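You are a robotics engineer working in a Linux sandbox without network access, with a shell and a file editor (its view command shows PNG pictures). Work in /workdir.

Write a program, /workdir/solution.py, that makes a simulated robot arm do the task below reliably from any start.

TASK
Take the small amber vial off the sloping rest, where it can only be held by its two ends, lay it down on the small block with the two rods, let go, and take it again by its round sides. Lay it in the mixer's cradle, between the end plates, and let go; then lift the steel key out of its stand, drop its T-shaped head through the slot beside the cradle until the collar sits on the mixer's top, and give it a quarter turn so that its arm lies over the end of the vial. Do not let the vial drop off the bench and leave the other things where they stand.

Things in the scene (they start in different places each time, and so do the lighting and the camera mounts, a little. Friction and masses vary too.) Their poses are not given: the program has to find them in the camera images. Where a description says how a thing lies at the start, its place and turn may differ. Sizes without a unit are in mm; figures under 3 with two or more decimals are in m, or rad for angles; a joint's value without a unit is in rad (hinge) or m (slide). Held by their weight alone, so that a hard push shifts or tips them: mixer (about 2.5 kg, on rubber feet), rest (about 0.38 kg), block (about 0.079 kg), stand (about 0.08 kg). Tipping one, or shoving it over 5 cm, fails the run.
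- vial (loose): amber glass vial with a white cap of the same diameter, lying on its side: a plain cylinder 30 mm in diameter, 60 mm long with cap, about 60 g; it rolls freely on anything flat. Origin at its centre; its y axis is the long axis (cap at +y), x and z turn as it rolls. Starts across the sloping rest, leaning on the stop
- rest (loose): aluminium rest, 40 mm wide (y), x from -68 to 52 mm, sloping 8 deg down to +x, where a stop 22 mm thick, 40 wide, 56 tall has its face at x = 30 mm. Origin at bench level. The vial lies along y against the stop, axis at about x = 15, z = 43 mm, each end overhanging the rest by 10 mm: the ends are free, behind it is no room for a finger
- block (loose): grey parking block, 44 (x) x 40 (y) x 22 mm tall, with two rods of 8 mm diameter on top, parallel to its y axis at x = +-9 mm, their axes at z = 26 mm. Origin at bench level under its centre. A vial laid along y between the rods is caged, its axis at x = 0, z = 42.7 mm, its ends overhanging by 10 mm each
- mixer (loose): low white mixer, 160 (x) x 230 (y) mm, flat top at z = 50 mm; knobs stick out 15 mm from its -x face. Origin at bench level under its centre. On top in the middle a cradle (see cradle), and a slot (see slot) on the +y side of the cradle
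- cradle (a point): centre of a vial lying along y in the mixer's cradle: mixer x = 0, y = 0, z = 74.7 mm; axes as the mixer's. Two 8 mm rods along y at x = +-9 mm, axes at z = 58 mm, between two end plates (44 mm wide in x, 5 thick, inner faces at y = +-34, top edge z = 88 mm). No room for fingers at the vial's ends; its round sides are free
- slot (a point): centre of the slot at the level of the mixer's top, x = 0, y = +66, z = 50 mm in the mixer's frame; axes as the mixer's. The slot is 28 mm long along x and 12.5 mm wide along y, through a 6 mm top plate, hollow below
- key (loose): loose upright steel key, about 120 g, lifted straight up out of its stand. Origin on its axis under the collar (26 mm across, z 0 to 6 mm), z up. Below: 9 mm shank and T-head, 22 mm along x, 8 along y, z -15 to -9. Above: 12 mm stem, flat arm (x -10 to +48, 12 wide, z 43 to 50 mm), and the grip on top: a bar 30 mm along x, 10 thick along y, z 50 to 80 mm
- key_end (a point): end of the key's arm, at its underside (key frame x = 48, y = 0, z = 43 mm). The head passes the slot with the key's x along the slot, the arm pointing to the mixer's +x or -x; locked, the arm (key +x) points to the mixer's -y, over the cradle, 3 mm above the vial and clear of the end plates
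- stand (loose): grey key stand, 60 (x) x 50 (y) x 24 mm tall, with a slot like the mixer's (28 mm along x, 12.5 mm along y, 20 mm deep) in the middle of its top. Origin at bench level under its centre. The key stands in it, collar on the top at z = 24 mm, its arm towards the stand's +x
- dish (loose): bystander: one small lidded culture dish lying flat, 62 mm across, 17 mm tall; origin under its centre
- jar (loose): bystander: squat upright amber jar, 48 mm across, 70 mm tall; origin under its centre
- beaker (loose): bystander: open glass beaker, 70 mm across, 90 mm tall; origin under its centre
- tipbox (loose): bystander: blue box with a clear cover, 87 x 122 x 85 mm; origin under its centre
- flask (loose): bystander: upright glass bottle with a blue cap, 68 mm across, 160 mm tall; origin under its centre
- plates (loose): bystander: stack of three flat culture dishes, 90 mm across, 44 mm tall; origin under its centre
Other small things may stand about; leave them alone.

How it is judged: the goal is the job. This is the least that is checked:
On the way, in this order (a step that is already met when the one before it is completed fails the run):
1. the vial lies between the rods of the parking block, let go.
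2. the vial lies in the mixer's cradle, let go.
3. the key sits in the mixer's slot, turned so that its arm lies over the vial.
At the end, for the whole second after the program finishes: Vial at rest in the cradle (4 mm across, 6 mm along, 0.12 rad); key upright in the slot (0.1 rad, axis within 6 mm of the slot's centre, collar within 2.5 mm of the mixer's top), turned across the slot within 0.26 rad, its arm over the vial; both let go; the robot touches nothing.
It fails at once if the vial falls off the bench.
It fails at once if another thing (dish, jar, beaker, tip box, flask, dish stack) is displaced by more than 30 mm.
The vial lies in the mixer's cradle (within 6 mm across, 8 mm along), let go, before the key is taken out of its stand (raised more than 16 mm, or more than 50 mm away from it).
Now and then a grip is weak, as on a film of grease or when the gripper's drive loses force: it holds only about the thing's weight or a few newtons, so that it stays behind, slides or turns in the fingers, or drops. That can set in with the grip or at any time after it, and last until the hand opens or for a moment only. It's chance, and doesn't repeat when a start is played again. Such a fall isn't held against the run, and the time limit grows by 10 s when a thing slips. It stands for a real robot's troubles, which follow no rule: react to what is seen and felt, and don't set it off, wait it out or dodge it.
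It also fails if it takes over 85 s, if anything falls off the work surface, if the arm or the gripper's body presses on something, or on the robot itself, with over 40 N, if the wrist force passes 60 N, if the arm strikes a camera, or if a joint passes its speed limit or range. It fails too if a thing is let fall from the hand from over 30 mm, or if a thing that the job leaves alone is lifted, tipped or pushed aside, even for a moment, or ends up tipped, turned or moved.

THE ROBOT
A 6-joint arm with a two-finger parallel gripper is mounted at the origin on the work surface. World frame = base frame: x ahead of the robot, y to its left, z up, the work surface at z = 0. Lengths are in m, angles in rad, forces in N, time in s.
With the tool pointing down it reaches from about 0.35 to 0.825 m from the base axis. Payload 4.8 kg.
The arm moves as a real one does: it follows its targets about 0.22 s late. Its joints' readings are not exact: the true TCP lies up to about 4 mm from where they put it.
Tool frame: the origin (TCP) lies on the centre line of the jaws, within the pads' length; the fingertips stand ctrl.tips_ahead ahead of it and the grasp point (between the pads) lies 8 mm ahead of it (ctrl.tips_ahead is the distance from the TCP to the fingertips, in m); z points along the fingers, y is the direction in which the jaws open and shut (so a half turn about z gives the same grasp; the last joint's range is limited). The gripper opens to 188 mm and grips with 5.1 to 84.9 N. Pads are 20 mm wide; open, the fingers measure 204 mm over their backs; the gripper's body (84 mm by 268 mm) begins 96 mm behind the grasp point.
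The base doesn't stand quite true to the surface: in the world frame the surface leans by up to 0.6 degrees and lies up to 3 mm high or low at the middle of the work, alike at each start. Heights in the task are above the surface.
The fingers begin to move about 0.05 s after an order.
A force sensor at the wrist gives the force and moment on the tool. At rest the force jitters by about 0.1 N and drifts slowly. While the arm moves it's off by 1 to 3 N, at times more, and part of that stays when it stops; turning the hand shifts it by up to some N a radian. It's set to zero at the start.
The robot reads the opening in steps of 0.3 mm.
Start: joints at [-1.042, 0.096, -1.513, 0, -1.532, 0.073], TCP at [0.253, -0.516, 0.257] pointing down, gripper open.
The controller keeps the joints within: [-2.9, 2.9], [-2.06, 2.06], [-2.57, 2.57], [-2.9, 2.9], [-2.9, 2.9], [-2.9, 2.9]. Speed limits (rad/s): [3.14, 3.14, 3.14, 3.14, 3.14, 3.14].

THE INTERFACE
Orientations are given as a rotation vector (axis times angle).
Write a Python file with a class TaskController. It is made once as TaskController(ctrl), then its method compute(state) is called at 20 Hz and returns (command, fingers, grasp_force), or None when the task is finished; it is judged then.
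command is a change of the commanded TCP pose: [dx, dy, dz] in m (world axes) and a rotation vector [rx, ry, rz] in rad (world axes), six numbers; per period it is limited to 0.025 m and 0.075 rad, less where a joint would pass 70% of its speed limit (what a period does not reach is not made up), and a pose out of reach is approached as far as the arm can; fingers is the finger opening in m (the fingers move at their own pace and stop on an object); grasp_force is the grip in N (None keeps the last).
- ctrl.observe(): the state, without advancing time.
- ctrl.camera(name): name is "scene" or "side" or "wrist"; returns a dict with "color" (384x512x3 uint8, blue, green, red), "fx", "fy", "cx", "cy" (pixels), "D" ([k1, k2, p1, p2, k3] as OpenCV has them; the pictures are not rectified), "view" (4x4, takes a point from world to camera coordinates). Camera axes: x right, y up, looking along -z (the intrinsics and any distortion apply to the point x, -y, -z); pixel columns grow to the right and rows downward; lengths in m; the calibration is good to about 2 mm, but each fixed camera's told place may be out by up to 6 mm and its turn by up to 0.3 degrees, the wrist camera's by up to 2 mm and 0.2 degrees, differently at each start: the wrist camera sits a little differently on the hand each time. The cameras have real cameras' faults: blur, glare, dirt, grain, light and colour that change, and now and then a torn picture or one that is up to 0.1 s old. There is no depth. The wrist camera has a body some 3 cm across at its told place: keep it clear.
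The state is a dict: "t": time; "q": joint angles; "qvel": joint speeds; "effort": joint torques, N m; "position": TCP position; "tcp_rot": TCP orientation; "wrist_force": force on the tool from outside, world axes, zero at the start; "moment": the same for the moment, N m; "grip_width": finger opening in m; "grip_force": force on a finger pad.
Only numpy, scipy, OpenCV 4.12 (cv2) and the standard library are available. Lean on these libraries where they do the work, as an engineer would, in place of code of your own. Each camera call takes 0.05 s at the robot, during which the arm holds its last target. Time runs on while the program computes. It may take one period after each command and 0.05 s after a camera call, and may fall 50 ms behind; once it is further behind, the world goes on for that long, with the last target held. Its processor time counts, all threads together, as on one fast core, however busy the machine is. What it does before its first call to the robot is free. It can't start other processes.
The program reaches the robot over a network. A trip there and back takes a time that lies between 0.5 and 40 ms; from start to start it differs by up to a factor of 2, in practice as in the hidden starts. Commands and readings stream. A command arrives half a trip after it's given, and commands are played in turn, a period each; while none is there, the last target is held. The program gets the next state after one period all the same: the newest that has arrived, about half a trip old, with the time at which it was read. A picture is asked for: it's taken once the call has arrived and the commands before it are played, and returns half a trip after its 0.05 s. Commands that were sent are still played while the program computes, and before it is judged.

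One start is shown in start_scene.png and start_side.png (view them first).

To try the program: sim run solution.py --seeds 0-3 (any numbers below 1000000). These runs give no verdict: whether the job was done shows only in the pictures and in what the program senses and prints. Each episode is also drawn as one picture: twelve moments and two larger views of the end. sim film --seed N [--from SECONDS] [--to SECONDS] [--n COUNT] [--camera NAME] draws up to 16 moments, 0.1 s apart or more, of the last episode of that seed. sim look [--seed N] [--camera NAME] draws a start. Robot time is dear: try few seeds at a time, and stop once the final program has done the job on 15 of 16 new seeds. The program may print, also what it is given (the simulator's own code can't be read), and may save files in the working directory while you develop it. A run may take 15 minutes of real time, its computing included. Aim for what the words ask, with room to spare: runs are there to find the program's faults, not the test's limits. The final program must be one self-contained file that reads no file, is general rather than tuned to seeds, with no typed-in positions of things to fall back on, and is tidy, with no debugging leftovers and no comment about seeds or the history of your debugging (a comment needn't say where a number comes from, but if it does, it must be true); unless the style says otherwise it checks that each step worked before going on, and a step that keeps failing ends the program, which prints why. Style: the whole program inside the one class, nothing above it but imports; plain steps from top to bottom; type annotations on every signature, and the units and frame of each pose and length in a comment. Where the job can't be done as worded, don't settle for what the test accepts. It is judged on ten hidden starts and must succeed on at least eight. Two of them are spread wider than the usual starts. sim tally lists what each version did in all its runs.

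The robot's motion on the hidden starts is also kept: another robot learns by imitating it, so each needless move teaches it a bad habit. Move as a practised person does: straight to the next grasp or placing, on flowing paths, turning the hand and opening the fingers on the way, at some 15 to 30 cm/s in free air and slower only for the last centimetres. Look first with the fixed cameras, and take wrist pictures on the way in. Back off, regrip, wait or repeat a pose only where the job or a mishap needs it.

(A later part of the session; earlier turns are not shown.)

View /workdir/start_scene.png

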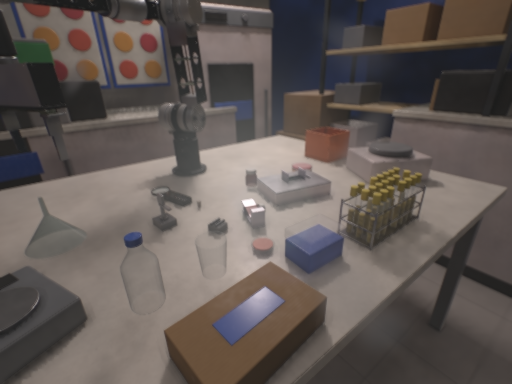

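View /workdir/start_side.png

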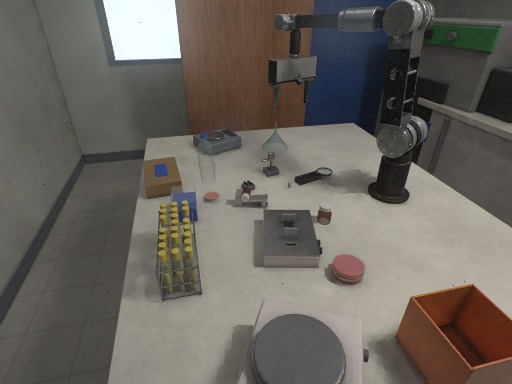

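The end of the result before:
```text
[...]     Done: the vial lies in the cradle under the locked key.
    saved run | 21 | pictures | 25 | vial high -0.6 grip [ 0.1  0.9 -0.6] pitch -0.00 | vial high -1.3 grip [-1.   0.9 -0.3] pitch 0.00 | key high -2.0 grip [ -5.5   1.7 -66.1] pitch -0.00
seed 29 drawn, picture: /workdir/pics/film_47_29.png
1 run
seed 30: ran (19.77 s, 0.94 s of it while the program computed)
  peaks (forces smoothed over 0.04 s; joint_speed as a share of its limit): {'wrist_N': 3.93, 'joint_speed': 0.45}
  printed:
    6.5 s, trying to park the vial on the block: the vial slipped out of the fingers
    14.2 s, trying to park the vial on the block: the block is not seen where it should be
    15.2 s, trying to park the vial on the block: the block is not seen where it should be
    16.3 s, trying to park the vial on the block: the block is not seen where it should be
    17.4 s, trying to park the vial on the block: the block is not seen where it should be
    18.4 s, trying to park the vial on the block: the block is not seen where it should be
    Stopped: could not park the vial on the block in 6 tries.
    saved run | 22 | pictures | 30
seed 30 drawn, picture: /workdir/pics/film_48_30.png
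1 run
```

```bash
cd /workdir && export OMP_NUM_THREADS=1 OPENBLAS_NUM_THREADS=1; python3 dev/an.py 22 | cut -c1-150
```

View /workdir/pics/a.png

```text
2 3.38 rest  q 0.63 [562.8 -88.   -2.2] [-27.4   0.    0. ] 0.6250196930816234 hand [ 570.9 -111.1  200.3]
2 3.38 vial  q 0.63 [575.7 -94.5  40.2] [-27.7   0.    0. ] 0.6261712344536337 hand [ 570.9 -111.1  200.3]
3 3.93 rest  q 0.68 [562.7 -87.6  -2.7] [-28.   0.   0.] 0.6820105629475502 hand [574.8 -94.3 147.7]
3 3.93 vial  q 0.71 [575.5 -94.5  39.9] [-27.4   0.    0. ] 0.712789591581954 hand [574.8 -94.3 147.7]
4 6.05 vial (held) q 0.71 [-1.   0.5 -0.3] [-0. -0.  0.] [0.79, 0.71, 0.56, 0.66, 0.54] hand [634.  -49.1 150.5]
4 6.05 block  q 0.48 [693.5   6.4   0.1] [8.9 0.  0. ] 0.4781903581725574 hand [634.  -49.1 150.5]
5 6.82 vial  q 0.00 [575.5 -94.5  39.9] [-27.4   0.    0. ] 0.0 hand [678.    0.7 139. ]
6 7.78 vial  q 0.56 [569.8   0.4  14.6] [92.5  0.   0. ] 0.5645804308759773 hand [677.2   3.1 269.5]
6 7.78 vial  q 0.68 [585.5   1.2  14.6] [-87.   0.   0.] 0.6826086952248057 hand [677.2   3.1 269.5]
6 7.78 vial  q 0.22 [691.5 106.7  14.9] [65.2  0.   0. ] 0.22353596489623373 hand [677.2   3.1 269.5]
6 7.78 vial  q 0.23 [706.1  99.9  15.1] [-114.9    0.     0. ] 0.22965627274685402 hand [677.2   3.1 269.5]
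6 7.78 vial  q 0.27 [694.8 106.9  15.1] [-53.4   0.    0. ] 0.27348016145371373 hand [677.2   3.1 269.5]
6 7.78 vial  q 0.00 [677.7 101.7  15. ] [123.5   0.    0. ] 0.0 hand [677.2   3.1 269.5]
6 7.78 vial  q 0.38 [ 830.6 -195.7   15. ] [108.9   0.    0. ] 0.3792314564054363 hand [677.2   3.1 269.5]
6 7.78 vial  q 0.41 [ 843.7 -196.5   14.7] [-83.7   0.    0. ] 0.4094780299606076 hand [677.2   3.1 269.5]
6 7.78 vial  q 0.25 [701.4  90.1  15. ] [-109.2    0.     0. ] 0.2516543591866391 hand [677.2   3.1 269.5]
6 7.78 vial  q 0.00 [688.8 106.9  15. ] [72.1  0.   0. ] 0.0 hand [677.2   3.1 269.5]
6 7.78 vial  q 0.27 [702.3  75.   15. ] [-177.2    0.     0. ] 0.2741001364124843 hand [677.2   3.1 269.5]
6 7.78 vial  q 0.23 [700.5  93.9  15. ] [10.5  0.   0. ] 0.22586480659193997 hand [677.2   3.1 269.5]
7 9.45 vial  q 0.55 [584.7  -0.6  14.4] [-87.4   0.    0. ] 0.5503100829836054 hand [596.6   1.1 203.2]
8 10.01 vial  q 0.54 [585.4  -0.9  14.1] [-87.7   0.    0. ] 0.5431481915784988 hand [585.1   0.5 150.6]
9 13.07 vial (held) q 0.62 [-0.4  1.  -5.2] [179.9   0.   -0.1] [0.74, 0.62, 0.62, 0.55, 0.22] hand [665.    2.9 148.6]
9 13.07 block  q 0.00 [693.5   6.4   0.1] [8.9 0.  0. ] 0.0 hand [665.    2.9 148.6]
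10 13.54 vial (held) q 0.61 [-0.4  1.1 -5.3] [179.9   0.   -0.1] [0.74, 0.61, 0.6, 0.57, 0.19] hand [676.7   3.5 142.8]
10 13.54 block  q 0.00 [693.5   6.4   0.1] [8.9 0.  0. ] 0.0 hand [676.7   3.5 142.8]
11 13.75 vial (held) q 0.59 [-0.4  1.1 -5.5] [179.9   0.   -0.1] [0.72, 0.59, 0.59, 0.54, 0.29] hand [677.8   3.6 136.1]
11 13.75 block  q 0.00 [693.5   6.4   0.1] [8.9 0.  0. ] 0.0 hand [677.8   3.6 136.1]
12 13.97 vial (held) q 0.58 [-0.4  1.1 -5.6] [179.9   0.   -0.1] [0.71, 0.58, 0.58, 0.54, 0.24] hand [676.5   3.5 131. ]
12 13.97 block  q 0.00 [693.5   6.4   0.1] [8.9 0.  0. ] 0.0 hand [676.5   3.5 131. ]
13 14.18 vial (held) q 0.58 [-0.5  1.2 -5.7] [179.9   0.   -0.1] [0.71, 0.58, 0.58, 0.51, 0.19] hand [676.3   3.5 130.3]
13 14.18 block  q 0.00 [693.5   6.4   0.1] [8.9 0.  0. ] 0.0 hand [676.3   3.5 130.3]
14 14.59 vial (held) q 0.59 [-0.5  1.1 -5.8] [179.9   0.   -0.1] [0.73, 0.59, 0.59, 0.53, 0.22] hand [676.1   2.5 129.8]
14 14.59 block  q 0.00 [693.5   6.4   0.1] [8.9 0.  0. ] 0.0 hand [676.1   2.5 129.8]
15 14.81 vial (held) q 0.59 [-0.6  1.  -5.9] [179.9   0.   -0.1] [0.71, 0.59, 0.59, 0.5, 0.21] hand [676.1   2.2 129.6]
15 14.81 block  q 0.00 [693.5   6.4   0.1] [8.9 0.  0. ] 0.0 hand [676.1   2.2 129.6]
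16 15.03 vial (held) q 0.57 [-0.6  1.  -5.9] [179.9   0.   -0.1] [0.71, 0.57, 0.57, 0.51, 0.24] hand [676.    2.1 129.7]
16 15.03 block  q 0.00 [693.5   6.4   0.1] [8.9 0.  0. ] 0.0 hand [676.    2.1 129.7]
17 15.23 vial (held) q 0.56 [-0.6  0.9 -6. ] [179.9   0.   -0.1] [0.71, 0.56, 0.56, 0.5, 0.19] hand [675.8   2.1 129.7]
17 15.23 block  q 0.00 [693.5   6.4   0.1] [8.9 0.  0. ] 0.0 hand [675.8   2.1 129.7]
18 15.65 vial (held) q 0.58 [-0.6  1.  -6.1] [179.9   0.   -0.1] [0.71, 0.58, 0.58, 0.49, 0.23] hand [676.5   2.2 130.5]
18 15.65 block  q 0.00 [693.5   6.4   0.1] [8.9 0.  0. ] 0.0 hand [676.5   2.2 130.5]
19 15.87 vial (held) q 0.58 [-0.6  1.  -6.1] [179.9   0.   -0.1] [0.71, 0.58, 0.58, 0.51, 0.24] hand [676.6   2.2 130.6]
19 15.87 block  q 0.00 [693.5   6.4   0.1] [8.9 0.  0. ] 0.0 hand [676.6   2.2 130.6]
20 16.08 vial (held) q 0.57 [-0.7  1.  -6.2] [179.9   0.   -0.1] [0.72, 0.57, 0.57, 0.5, 0.26] hand [676.6   2.2 130.6]
20 16.08 block  q 0.00 [693.5   6.4   0.1] [8.9 0.  0. ] 0.0 hand [676.6   2.2 130.6]
21 16.30 vial (held) q 0.59 [-0.7  1.  -6.2] [179.9   0.   -0.1] [0.71, 0.59, 0.59, 0.49, 0.27] hand [676.6   2.  130.6]
21 16.30 block  q 0.00 [693.5   6.4   0.1] [8.9 0.  0. ] 0.0 hand [676.6   2.  130.6]
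22 16.71 vial (held) q 0.58 [-0.7  1.  -6.3] [179.9   0.   -0.1] [0.72, 0.58, 0.58, 0.48, 0.2] hand [676.3   1.9 130.1]
22 16.71 block  q 0.00 [693.5   6.4   0.1] [8.9 0.  0. ] 0.0 hand [676.3   1.9 130.1]
23 16.93 vial (held) q 0.58 [-0.7  0.9 -6.3] [179.9   0.   -0.1] [0.72, 0.58, 0.58, 0.51, 0.28] hand [676.4   1.9 130.1]
23 16.93 block  q 0.00 [693.5   6.4   0.1] [8.9 0.  0. ] 0.0 hand [676.4   1.9 130.1]
24 17.14 vial (held) q 0.57 [-0.8  0.9 -6.4] [179.9   0.   -0.1] [0.7, 0.57, 0.57, 0.49, 0.16] hand [676.4   1.9 130.1]
24 17.14 block  q 0.00 [693.5   6.4   0.1] [8.9 0.  0. ] 0.0 hand [676.4   1.9 130.1]
25 17.35 vial (held) q 0.55 [-0.8  0.9 -6.4] [179.9   0.   -0.1] [0.71, 0.55, 0.55, 0.47, 0.23] hand [676.6   2.3 130.4]
25 17.35 block  q 0.00 [693.5   6.4   0.1] [8.9 0.  0. ] 0.0 hand [676.6   2.3 130.4]
26 17.77 vial (held) q 0.57 [-0.8  0.9 -6.5] [179.9   0.   -0.1] [0.71, 0.57, 0.57, 0.48, 0.22] hand [676.6   2.6 130.4]
26 17.77 block  q 0.00 [693.5   6.4   0.1] [8.9 0.  0. ] 0.0 hand [676.6   2.6 130.4]
27 17.98 vial (held) q 0.59 [-0.8  0.8 -6.5] [179.9   0.   -0.1] [0.73, 0.59, 0.59, 0.49, 0.18] hand [676.6   2.6 130.4]
27 17.98 block  q 0.00 [693.5   6.4   0.1] [8.9 0.  0. ] 0.0 hand [676.6   2.6 130.4]
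28 18.19 vial (held) q 0.60 [-0.8  0.9 -6.6] [179.9   0.   -0.1] [0.73, 0.6, 0.6, 0.47, 0.25] hand [676.6   2.6 130.4]
28 18.19 block  q 0.00 [693.5   6.4   0.1] [8.9 0.  0. ] 0.0 hand [676.6   2.6 130.4]
29 18.41 vial (held) q 0.56 [-0.8  0.9 -6.6] [179.9   0.   -0.1] [0.7, 0.56, 0.56, 0.45, 0.17] hand [676.7   2.6 130.4]
29 18.41 block  q 0.00 [693.5   6.4   0.1] [8.9 0.  0. ] 0.0 hand [676.7   2.6 130.4]
```

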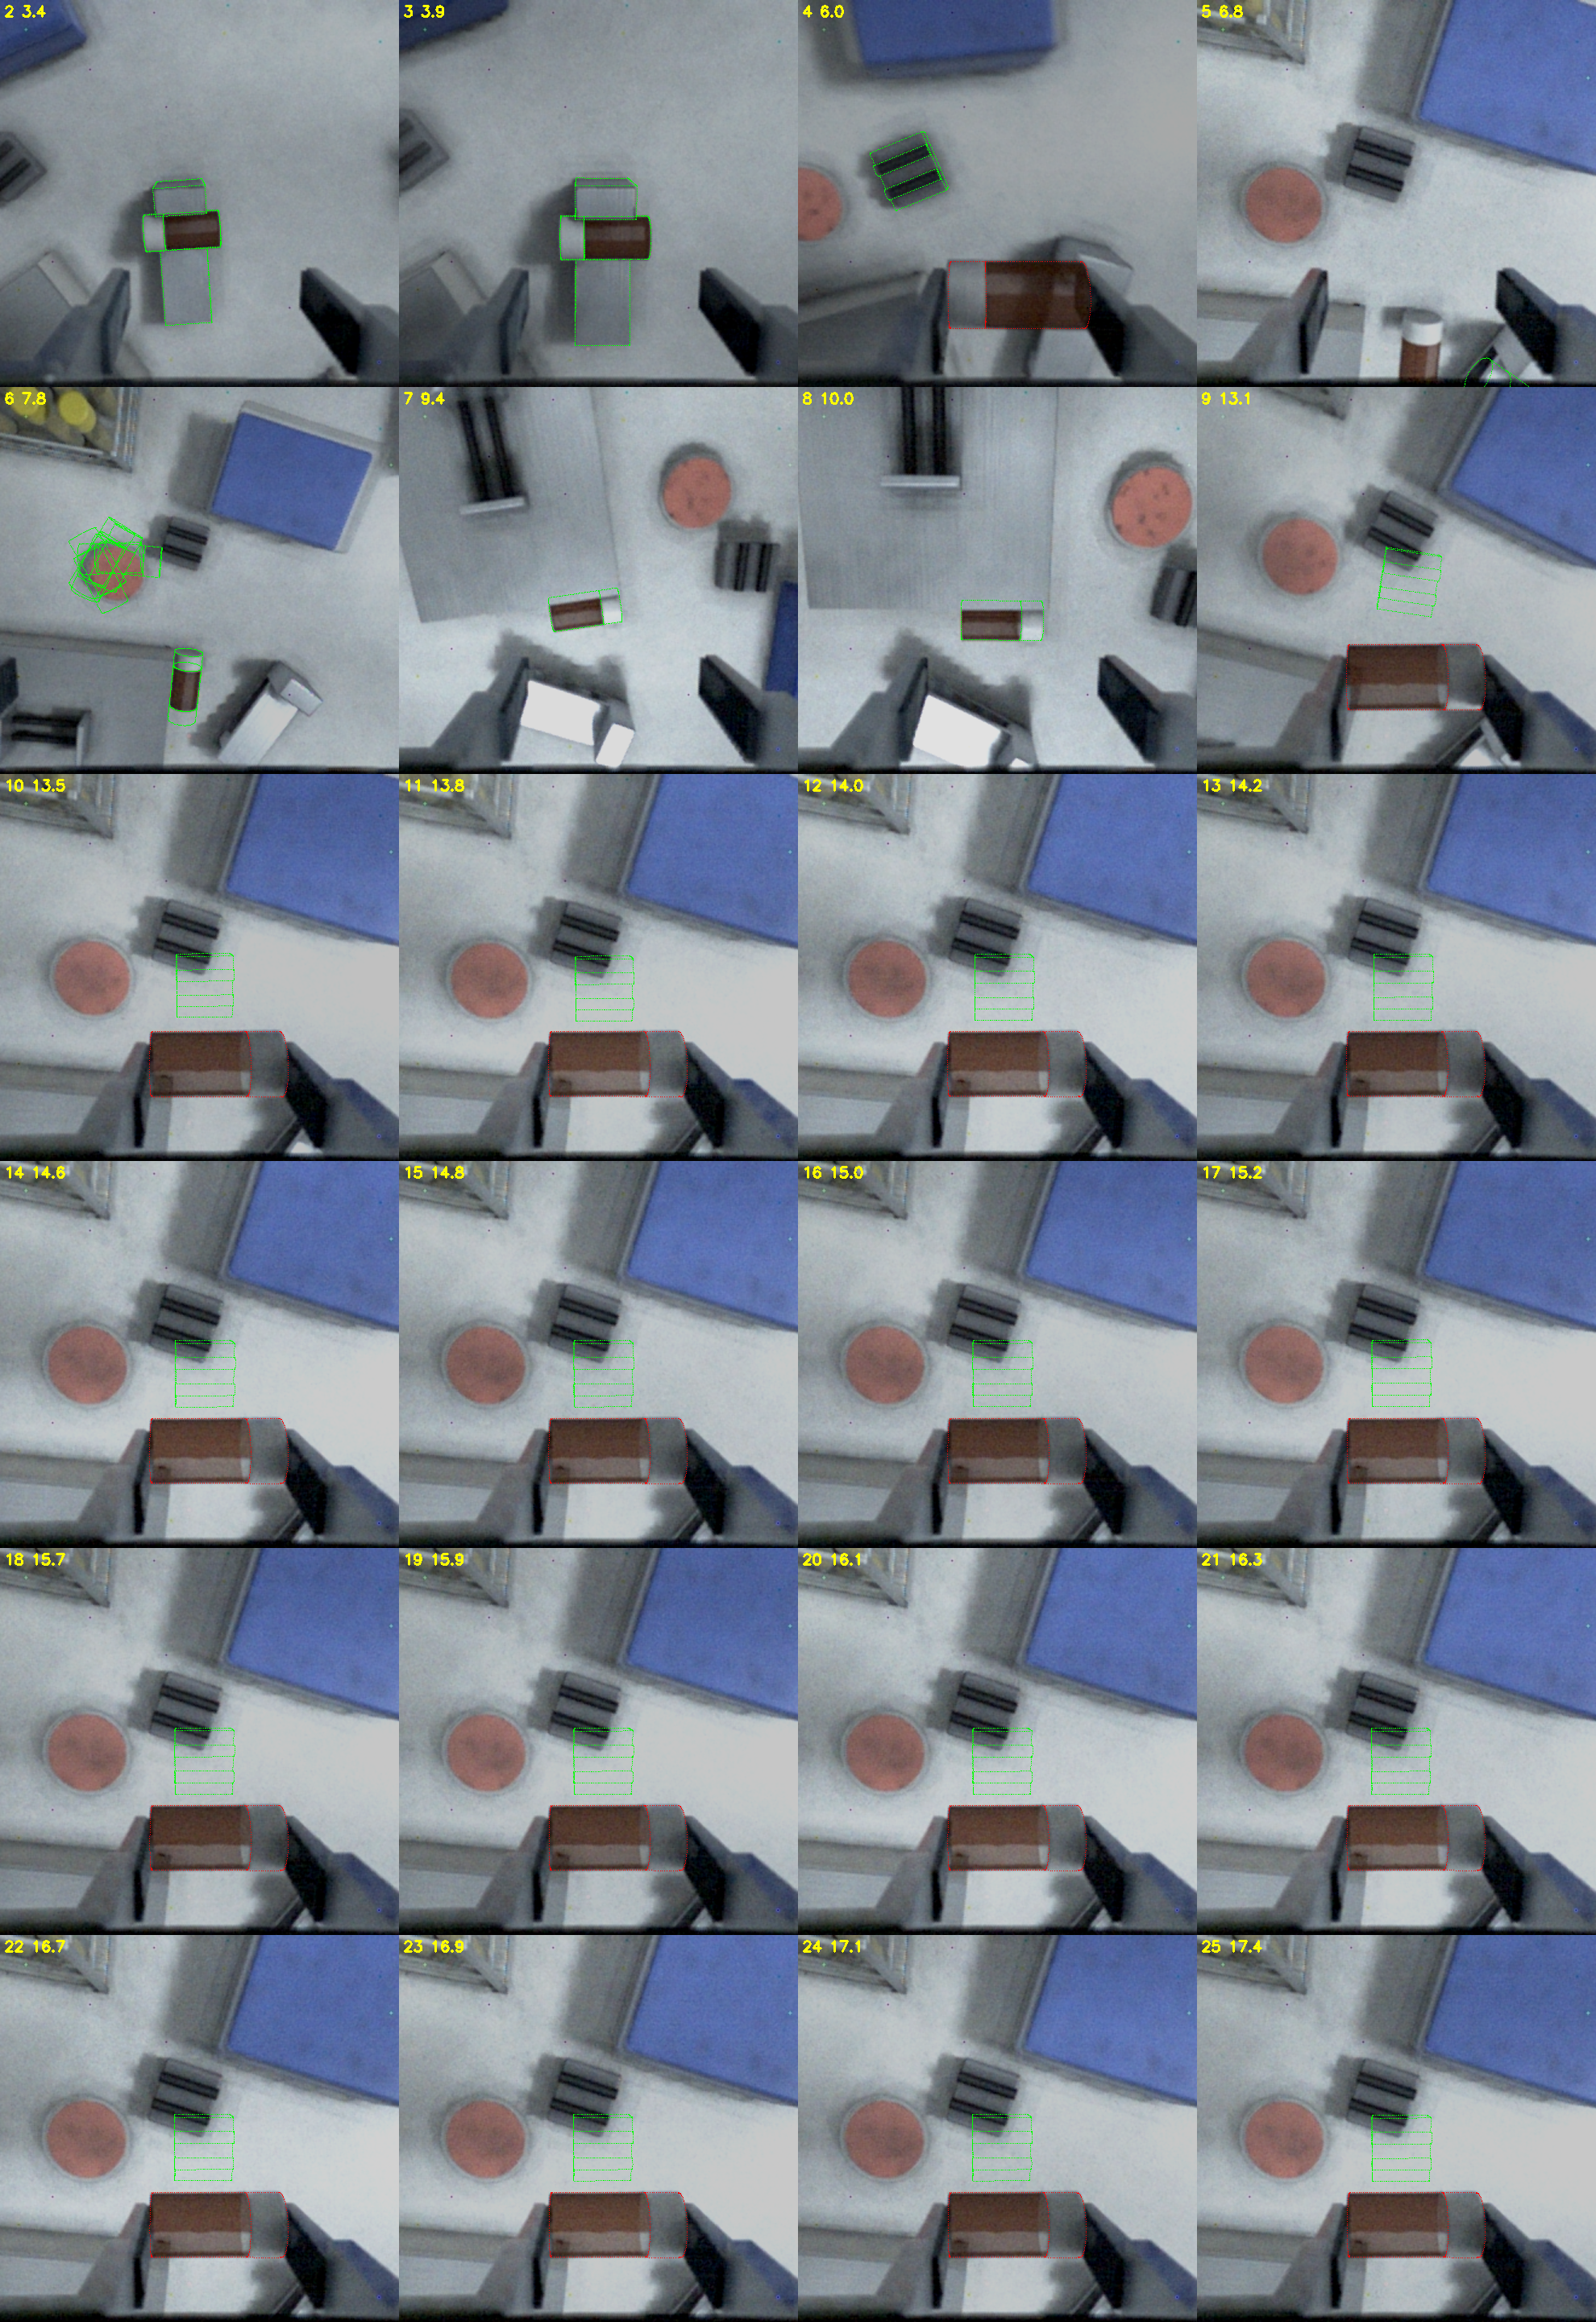

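```bash
cd /workdir && export OMP_NUM_THREADS=1 OPENBLAS_NUM_THREADS=1; python3 dev/an.py 21 24.0 31 | cut -c1-170 | awk 'NR%2'; python3 dev/an.py 21 | grep -E "stand|key"; python3 dev/kz.py 20 | grep key
```

View /workdir/pics/a.png

```text
24.02 [ 543.  -231.7   90.5] -0.306 [-0.2 -0.2  1.9] -0.000 [ 1.1 -0.6] F [-2.6  1.  -2.2] M [ 1.5 -3.   1.7] w 36.1 g 0.0 None cpu 0
24.12 [ 543.  -231.7   90.5] -0.306 [ 0.  -0.2  0.3] -0.000 [ 0.4 -0.4] F [-2.5  1.  -1.8] M [ 1.7 -3.4  0.2] w 24.4 g 0.0 None cpu 1
24.23 [ 543.  -231.7   90.5] -0.306 [ 0.2 -0.4  0.3] -0.000 [-0.1  0. ] F [-2.5  1.6 -1.8] M [ 4.8 -2.9  2. ] w 10.0 g 20.0 None cpu 0
24.32 [ 543.  -231.7   91.7] -0.306 [ 0.3 -0.3 -0.9] -0.000 [-0.2  0. ] F [-2.5  1.5 -1.2] M [-0.2 -6.   3.9] w 10.0 g 20.0 key cpu 0
24.43 [ 543.  -231.7   95.2] -0.306 [ 0.2 -0.3 -4.4] -0.000 [-0.2 -0. ] F [-2.7  1.5 -1.4] M [ 0.7 -3.2  2.9] w 13.4 g 0.0 key cpu 0
24.52 [ 543.  -231.7  100.2] -0.306 [-0.4 -0.1 -9.4] -0.000 [ 1.6 -0.6] F [-2.2  1.3 -1.4] M [-1.6 -5.2  1.9] w 14.0 g 0.0 key cpu 0
24.62 [ 543.  -231.7  105.7] -0.306 [ -2.8   0.7 -14.2] -0.000 [ 8.6 -3. ] F [-2.7  1.5 -3. ] M [ 2.9 -0.2  0.2] w 14.0 g 0.0 key cpu 0
24.73 [ 543.  -231.7  110.7] -0.306 [ -2.2   0.5 -12.6] -0.000 [ 7.2 -2.5] F [-3.1  1.  -1.7] M [ 1.4 -3.6 -0.2] w 14.0 g 0.0 key cpu 0
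24.82 [ 543.  -231.7  115.7] -0.306 [ -0.7  -0.1 -10.3] -0.000 [ 2.9 -1. ] F [-2.3  0.7 -1.3] M [ 1.2 -5.9  1.7] w 14.0 g 0.0 key cpu 1
24.93 [ 543.  -231.7  128.3] -0.306 [ -0.3  -0.1 -17. ] -0.000 [ 1.7 -0.6] F [-2.2  1.1 -1.8] M [ 0.5 -5.5  2.2] w 14.0 g 0.0 key cpu 0
25.02 [ 543.  -231.7  147.4] -0.306 [ -0.7  -0.  -28.4] -0.000 [ 2.6 -1. ] F [-3.   1.7 -3. ] M [ 1.5 -1.2  0.1] w 14.0 g 0.0 key cpu 0
25.12 [ 542.9 -231.2  168.2] -0.305 [ -0.1  -0.8 -34. ] -0.000 [ 1.8 -0.7] F [-2.8  1.1 -2.5] M [ 0.9 -3.9  0.8] w 11.4 g 0.0 key cpu 1
25.23 [ 542.9 -231.2  168.2] -0.305 [  0.6  -1.1 -13.7] -0.000 [ 0.2 -0.1] F [-2.4  0.9 -0.8] M [ 0.3 -4.6  1.9] w 1.7 g 0.0 None cpu 0
25.32 [ 542.9 -231.2  168.2] -0.305 [ 1.7 -1.8  0.7] -0.000 [-4.4  2.6] F [-1.9  1.2  1.4] M [-2.5 -9.2  1.4] w 12.7 g 0.0 None cpu 0
25.43 [ 542.9 -231.2  168.2] -0.305 [-0.  -1.1  1. ] -0.000 [0.1 0.7] F [-2.6  1.5 -2.2] M [0.7 0.4 0.1] w 29.1 g 0.0 None cpu 0
25.52 [ 542.9 -231.1  167. ] -0.306 [-0.3 -1.1  2.3] -0.000 [0.7 0.5] F [-2.7  1.  -2.1] M [ 1.2 -3.4  1. ] w 31.7 g 0.0 None cpu 35
25.69 [ 543.  -231.1  158. ] -0.307 [-0.2 -1.1 11.3] 0.001 [0.5 0.6] F [-2.5  1.7 -1.7] M [ 1.  -4.7  2.5] w 32.1 g 0.0 None cpu 0
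25.79 [ 543.  -231.   145.5] -0.307 [ 0.8 -1.5 22.7] 0.000 [-3.1  1.9] F [-2.3  1.4 -0. ] M [ 0.6 -5.9  1.1] w 32.1 g 0.0 None cpu 0
25.89 [ 543.  -231.   136.5] -0.307 [ 1.4 -1.8 22.6] -0.001 [-6.6  3.1] F [-2.8  0.8 -0.2] M [ 0.8 -3.1  1.4] w 33.7 g 0.0 None cpu 0
26.06 [ 543.  -231.1  132.3] -0.305 [-0.  -1.1  7.1] -0.002 [-1.4  1.2] F [-2.6  1.1 -2. ] M [ 0.9 -3.2  1.3] w 36.1 g 0.0 None cpu 0
26.16 [ 543.  -231.3  124.1] -0.302 [-0.1 -1.  10.2] -0.006 [-0.8  1. ] F [-2.4  1.  -1.9] M [ 1.8 -2.6  0.5] w 36.1 g 0.0 None cpu 0
26.26 [ 543.  -231.4  112.9] -0.301 [ 0.4 -1.1 16.9] -0.005 [-1.6  1.4] F [-2.4  0.8 -0.7] M [ 1.  -4.2  0.6] w 36.1 g 0.0 None cpu 0
26.36 [ 543.  -231.4  101.7] -0.301 [ 0.3 -1.1 19.2] -0.002 [-1.   1.2] F [-2.1  1.5 -0.9] M [ 0.5 -2.4  1.9] w 36.1 g 0.0 None cpu 0
26.46 [ 543.  -231.4   93.5] -0.301 [ 0.  -1.  15.9] -0.001 [0.2 0.7] F [-2.3  1.9 -1.5] M [ 1.5 -3.   1.9] w 36.1 g 0.0 None cpu 0
26.56 [ 543.  -231.4   90.5] -0.301 [-0.2 -0.8  8.5] -0.001 [1.  0.3] F [-2.8  1.4 -2.1] M [ 1.2 -4.2  0.7] w 36.1 g 0.0 None cpu 0
26.66 [ 543.  -231.4   90.5] -0.301 [-0.3 -0.5  1.9] -0.000 [1.4 0.2] F [-2.5  1.5 -2.4] M [-0.2 -4.2  1.7] w 36.1 g 0.0 None cpu 0
26.76 [ 543.  -231.4   90.5] -0.301 [-0.1 -0.4  0.3] 0.000 [0.8 0.5] F [-2.8  1.1 -1.6] M [ 0.9 -2.9  1. ] w 24.4 g 0.0 None cpu 0
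26.86 [ 543.  -231.4   90.5] -0.301 [ 0.2 -0.4  0.4] 0.000 [0.1 0.6] F [-2.7  1.1 -0.6] M [-3.5 -1.3  2.7] w 10.0 g 20.0 None cpu 0
26.96 [ 543.  -231.4   91.7] -0.301 [ 0.2 -0.4 -0.8] 0.000 [0.  0.6] F [-2.6  1.  -0.8] M [-11.7   2.    1.6] w 10.0 g 20.0 key cpu 1
27.06 [ 543.  -231.4   95.2] -0.301 [ 0.2 -0.4 -4.3] 0.000 [0.  0.5] F [-2.7  1.1 -0.5] M [-12.    2.3   1.3] w 10.0 g 6.5 key cpu 0
27.16 [ 543.  -231.4  100.2] -0.301 [ 0.1 -0.4 -9.4] 0.000 [0.3 0.4] F [-1.5  0.3 -1.4] M [-14.9 -14.2   1.4] w 10.0 g 5.5 key cpu 0
27.26 [ 543.  -231.4  105.8] -0.301 [ -2.4   0.9 -14.3] -0.000 [ 7.4 -3.2] F [-3.2  1.5 -3.4] M [-0.3 -1.9  1.7] w 10.0 g 5.4 key cpu 0
27.36 [ 543.  -231.4  110.8] -0.301 [ -1.9   0.8 -12.9] -0.000 [ 6.3 -3. ] F [-2.2  1.2 -2. ] M [ 1.1 -4.5  2.1] w 10.0 g 5.4 key cpu 0
27.46 [ 543.  -231.4  115.8] -0.301 [ -0.7   0.4 -10.5] -0.000 [ 3.1 -1.8] F [-2.1  1.3 -1.7] M [ 3.1 -3.9  1.1] w 10.0 g 5.4 key cpu 0
27.56 [ 543.  -231.4  128.3] -0.301 [ -0.2   0.3 -17.1] -0.000 [ 1.6 -1.3] F [-2.1  1.4 -2.3] M [ 2.  -5.4  0.9] w 10.0 g 5.4 key cpu 1
27.66 [ 543.  -231.4  138.8] -0.301 [ -0.5   0.3 -19.7] -0.000 [ 2.3 -1.6] F [-2.7  1.5 -2.6] M [ 1.5 -2.7  3.2] w 3.0 g 0.0 None cpu 0
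27.76 [ 543.  -231.4  148.6] -0.301 [  0.4  -0.  -15. ] 0.000 [-0.1 -0.6] F [-2.7  1.8 -0.1] M [ 0.9 -1.   1.4] w 3.7 g 0.0 None cpu 0
27.86 [ 543.  -231.4  158.5] -0.301 [  0.6  -0.1 -15.8] -0.000 [-0.8 -0.4] F [-2.7  1.4 -2.3] M [ 2. -1.  0.] w 23.0 g 0.0 None cpu 0
27.96 [ 543.  -231.4  160. ] -0.301 [ 0.2  0.  -7.3] 0.000 [ 0.2 -0.7] F [-2.4  1.1 -0.9] M [ 1.5 -3.   2. ] w 31.1 g 0.0 None cpu 0
28.06 [ 543.  -231.4  160. ] -0.301 [ 0.8 -0.2  0.1] 0.000 [-1.8 -0.1] F [-2.5  1.1 -0.4] M [ 0.9 -3.9  0.4] w 31.7 g 0.0 None cpu 0
28.23 [ 542.3 -230.5  155.3] -0.298 [ 0.9 -0.8  5.4] -0.002 [-0.2 -0.7] F [-2.4  1.6 -1.3] M [ 0.6 -5.  -0.1] w 32.1 g 0.0 None cpu 0
28.32 [ 541.6 -229.7  144.9] -0.295 [ 1.6 -1.6 15.8] -0.005 [-0.2 -0.7] F [-2.7  1.5 -1.2] M [ 2.1 -0.2  1.1] w 32.1 g 0.0 None cpu 0
28.43 [ 541.6 -229.7  136.5] -0.295 [ 2.5 -1.6 19.1] -0.002 [-4.9  0.9] F [-1.9  1.8 -1.1] M [ 2.5 -6.2  0.4] w 32.1 g 0.0 None cpu 0
28.52 [ 541.7 -229.7  134.4] -0.296 [ 0.8 -0.6 12.5] -0.001 [-4.   0.6] F [-3.1  1.7 -0.5] M [ 0.7 -2.8  1.2] w 35.4 g 0.0 None cpu 54
28.69 [ 542.1 -229.8  128.4] -0.297 [-0.2 -0.1  9. ] 0.001 [-2.2 -0. ] F [-2.6  1.6 -1.7] M [ 1.2 -2.4  2.3] w 36.1 g 0.0 None cpu 0
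28.79 [ 542.5 -229.9  118. ] -0.298 [-0.  -0.2 16.2] 0.002 [-2.7  0.3] F [-1.7  1.3 -0.8] M [ 0.3 -4.1  1.9] w 36.1 g 0.0 None cpu 0
28.89 [ 542.5 -229.9  106. ] -0.298 [ 0.3 -0.2 20.3] 0.002 [-2. -0.] F [-2.8  1.3 -0.7] M [ 2.2 -3.6  2.2] w 36.1 g 0.0 None cpu 0
28.99 [ 542.5 -229.9   95.6] -0.298 [ 0.3 -0.2 19.2] 0.001 [-0.6 -0.1] F [-2.6  1.3 -1.2] M [ 0.8 -4.5  2.6] w 36.1 g 0.0 None cpu 0
29.09 [ 542.5 -229.9   89.6] -0.298 [ 0.1 -0.2 13.2] 0.000 [ 0.6 -0.3] F [-2.8  1.1 -1.9] M [ 0.7 -4.7 -0.5] w 36.1 g 0.0 None cpu 0
29.19 [ 542.5 -229.9   88.8] -0.298 [-0.2 -0.2  4.7] 0.000 [ 1.2 -0.6] F [-3.   1.3 -2.4] M [ 2.2 -3.9  0.7] w 36.1 g 0.0 None cpu 1
29.29 [ 542.5 -229.9   88.8] -0.298 [-0.2 -0.2  0.6] 0.000 [ 1.2 -0.5] F [-2.8  1.5 -2. ] M [ 1.8 -3.2  1. ] w 33.4 g 0.0 None cpu 0
29.39 [ 542.5 -229.9   88.8] -0.298 [ 0.2 -0.3  0.4] 0.000 [ 0. -0.] F [-2.2  1.3 -1.6] M [ 3.1 -4.1 -0.6] w 13.7 g 0.0 None cpu 1
29.49 [ 542.5 -229.9   89.1] -0.298 [ 0.3 -0.4  0. ] 0.000 [-0.2  0.3] F [-2.2  1.3 -1.5] M [ 1.  -2.  -0.2] w 10.0 g 20.0 key cpu 0
29.59 [ 542.5 -229.9   91.5] -0.298 [ 0.2 -0.4 -2.4] 0.000 [-0.1  0.2] F [-2.7  1.3 -1.4] M [ 0.8 -2.3  3.2] w 10.0 g 20.0 key cpu 0
29.69 [ 542.5 -229.9   95.9] -0.298 [ 0.3 -0.4 -6.7] 0.000 [-0.1  0.3] F [-2.5  1.4 -1.6] M [-2.2 -0.8  1.5] w 10.0 g 20.0 key cpu 0
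29.79 [ 542.5 -229.9  101.3] -0.298 [ -0.7  -0.1 -12.2] -0.000 [ 2.5 -0.7] F [-2.1  0.9 -2. ] M [ -2.3 -17.1   2.1] w 10.0 g 20.0 key cpu 0
29.89 [ 542.5 -229.9  106.7] -0.298 [ -2.8   0.7 -14.5] -0.000 [ 8.6 -2.9] F [-2.9  1.2 -3.2] M [ 3.1 -0.5  2.4] w 10.0 g 20.0 key cpu 0
29.99 [ 542.5 -229.9  111.1] -0.298 [ -1.4   0.2 -11.1] -0.000 [ 5.  -1.6] F [-3.   1.8 -2.9] M [ 1.1 -3.3  2.4] w 10.0 g 20.0 key cpu 0
30.09 [ 542.5 -229.9  119.5] -0.298 [ -0.3  -0.2 -12.8] -0.000 [ 1.7 -0.4] F [-2.7  0.9 -2.9] M [ 0.6 -3.8  1.3] w 10.0 g 20.0 key cpu 0
30.19 [ 542.5 -229.9  136.1] -0.298 [ -0.5  -0.1 -23.4] -0.000 [ 2.  -0.6] F [-2.9  1.2 -3.6] M [ 2.7 -5.   3.1] w 10.0 g 20.0 key cpu 0
30.29 [ 542.5 -229.9  157.3] -0.298 [ -0.6  -0.1 -33.1] -0.000 [ 2.5 -0.8] F [-2.5  1.2 -3.5] M [ 1.8 -2.2  1.7] w 10.0 g 20.0 key cpu 0
30.39 [ 542.1 -227.5  176.8] -0.297 [  0.6  -2.8 -33.9] -0.001 [ 1.  -0.2] F [-3.   1.8 -3.2] M [ 0.9 -3.3  1.7] w 10.0 g 20.0 key cpu 0
30.49 [ 541.  -220.4  188.5] -0.294 [  2.3  -9.6 -24.3] -0.004 [-0.7  0.5] F [-2.8 -0.4 -2.4] M [-6.6 -4.2  0.9] w 10.0 g 20.0 key cpu 0
30.59 [ 539.2 -208.8  190. ] -0.288 [  3.9 -17.4  -8.1] -0.008 [-2.4  1.2] F [-2.7  0.4 -1.1] M [-5.7 -4.1  0.9] w 10.0 g 20.0 key cpu 0
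30.69 [ 536.7 -192.9  190. ] -0.281 [  5.2 -24.6   1.1] -0.012 [-2.4  1. ] F [-3.1  0.3 -2.6] M [-1.4  2.1  0.5] w 10.0 g 20.0 key cpu 0
30.79 [ 533.5 -173.2  190. ] -0.272 [  7.6 -31.6   3.9] -0.015 [-5.8  2. ] F [-2.8  0.5 -1.5] M [-2.6  1.8  1.8] w 10.0 g 20.0 key cpu 0
30.89 [ 529.9 -150.   190. ] -0.261 [  7.3 -36.9   2.5] -0.017 [-2.   0.7] F [-3.  -0.2 -3.2] M [-6.6 -2.8  4.1] w 10.0 g 20.0 key cpu 0
30.99 [ 525.8 -123.9  190. ] -0.249 [  7.6 -41.6   2.1] -0.020 [0.1 0.2] F [-3.2  0.1 -3.3] M [-3.7 -3.5  3.6] w 10.0 g 20.0 key cpu 0
16 22.74 stand  q 0.42 [ 540.5 -230.8    2.1] [-17.8   0.    0. ] 0.41964067824074663 hand [ 535.4 -177.5  147.5]
17 23.31 stand  q 0.50 [ 539.2 -230.5    0.5] [-17.5   0.    0. ] 0.5044427464232917 hand [ 545.5 -231.6  141.3]
18 25.52 key  q 0.53 [ 539.2 -229.8   24.3] [-17.6   0.    0. ] None hand [ 542.6 -232.2  169.2]
18 25.52 key  q 0.38 [ 530.6 -239.7   24.4] [-17.5   0.    0. ] None hand [ 542.6 -232.2  169.2]
18 25.52 key  q 0.26 [ 538.5 -234.3   24.5] [-3.9  0.   0. ] None hand [ 542.6 -232.2  169.2]
18 25.52 key  q 0.53 [ 539.2 -229.8   24.3] [-17.6   0.    0. ] 0.5268805517327416 hand [ 542.6 -232.2  169.2]
19 25.94 stand  q 0.47 [ 539.2 -230.2    0.5] [-17.2   0.    0. ] 0.46984953892514375 hand [ 543.8 -232.6  149.9]
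20 28.11 key  q 0.47 [ 537.8 -228.5   24.2] [-16.9   0.    0. ] None hand [ 543.6 -231.4  160.8]
20 28.11 key  q 0.39 [ 530.1 -238.5   24.4] [-16.6   0.    0. ] None hand [ 543.6 -231.4  160.8]
20 28.11 key  q 0.35 [ 529.5 -226.6   24.3] [-15.7   0.    0. ] None hand [ 543.6 -231.4  160.8]
20 28.11 key  q 0.47 [ 537.8 -228.5   24.2] [-16.9   0.    0. ] 0.47440238946812263 hand [ 543.6 -231.4  160.8]
21 28.52 stand  q 0.39 [ 538.7 -228.7   -1.2] [-17.1   0.    0. ] 0.3899303100952287 hand [ 542.3 -230.2  145.5]
22 32.14 key (held) q 0.52 [ -5.5   0.5 -66.2] [-0.  0.  0.] [0.58, 0.52, 0.55, 0.43, 0.46] hand [479.9 150.2 191.7]
23 32.71 key (held) q 0.52 [ -5.5   1.7 -66.1] [-0.  0.  0.] [0.53, 0.52, 0.53, 0.56, 0.52] hand [477.1 175.9 173.6]
24 36.42 key  q 0.42 [475.5 166.1  49.9] [-96.1   0.    0. ] None hand [469.6 165.8 111.9]
24 36.42 key  q 0.29 [463.6 186.3  49.8] [-94.   0.   0.] None hand [469.6 165.8 111.9]
24 36.42 key  q 0.29 [474.2 172.6  49.8] [-85.   0.   0.] None hand [469.6 165.8 111.9]
24 36.42 key  q 0.42 [475.5 166.1  49.9] [-96.1   0.    0. ] 0.4165320454058418 hand [469.6 165.8 111.9]
20:15 key [ -4.   0. -66.] 0.0 -> [ 12.7   1.3 -71.4] -13.9 15ms | 0.1/-0/0 8.5/6/3 6.5/3/7 0.6/-0/0 6.7/3/7
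20:16 key [ -4.   0. -66.] 0.0 -> [ 10.    0.8 -78.3] -13.5 16ms | 7.9/7/2 2.1/6/3 9.4/7/3 7.3/7/2 1.0/-0/1
20:17 key [ -4.   0. -66.] 0.0 -> [ -0.7   1.3 -66. ] -0.0 15ms | 12.2/-7/14 14.0/-3/14 14.4/-3/14 13.5/-3/13 13.7/-3/14
20:18 key [ -4.   0. -66.] 0.0 -> [ -0.9   0.9 -66. ] 0.0 15ms | 9.5/-7/12 11.3/-7/13 9.3/-8/12 6.7/-7/9 11.6/-6/13
```

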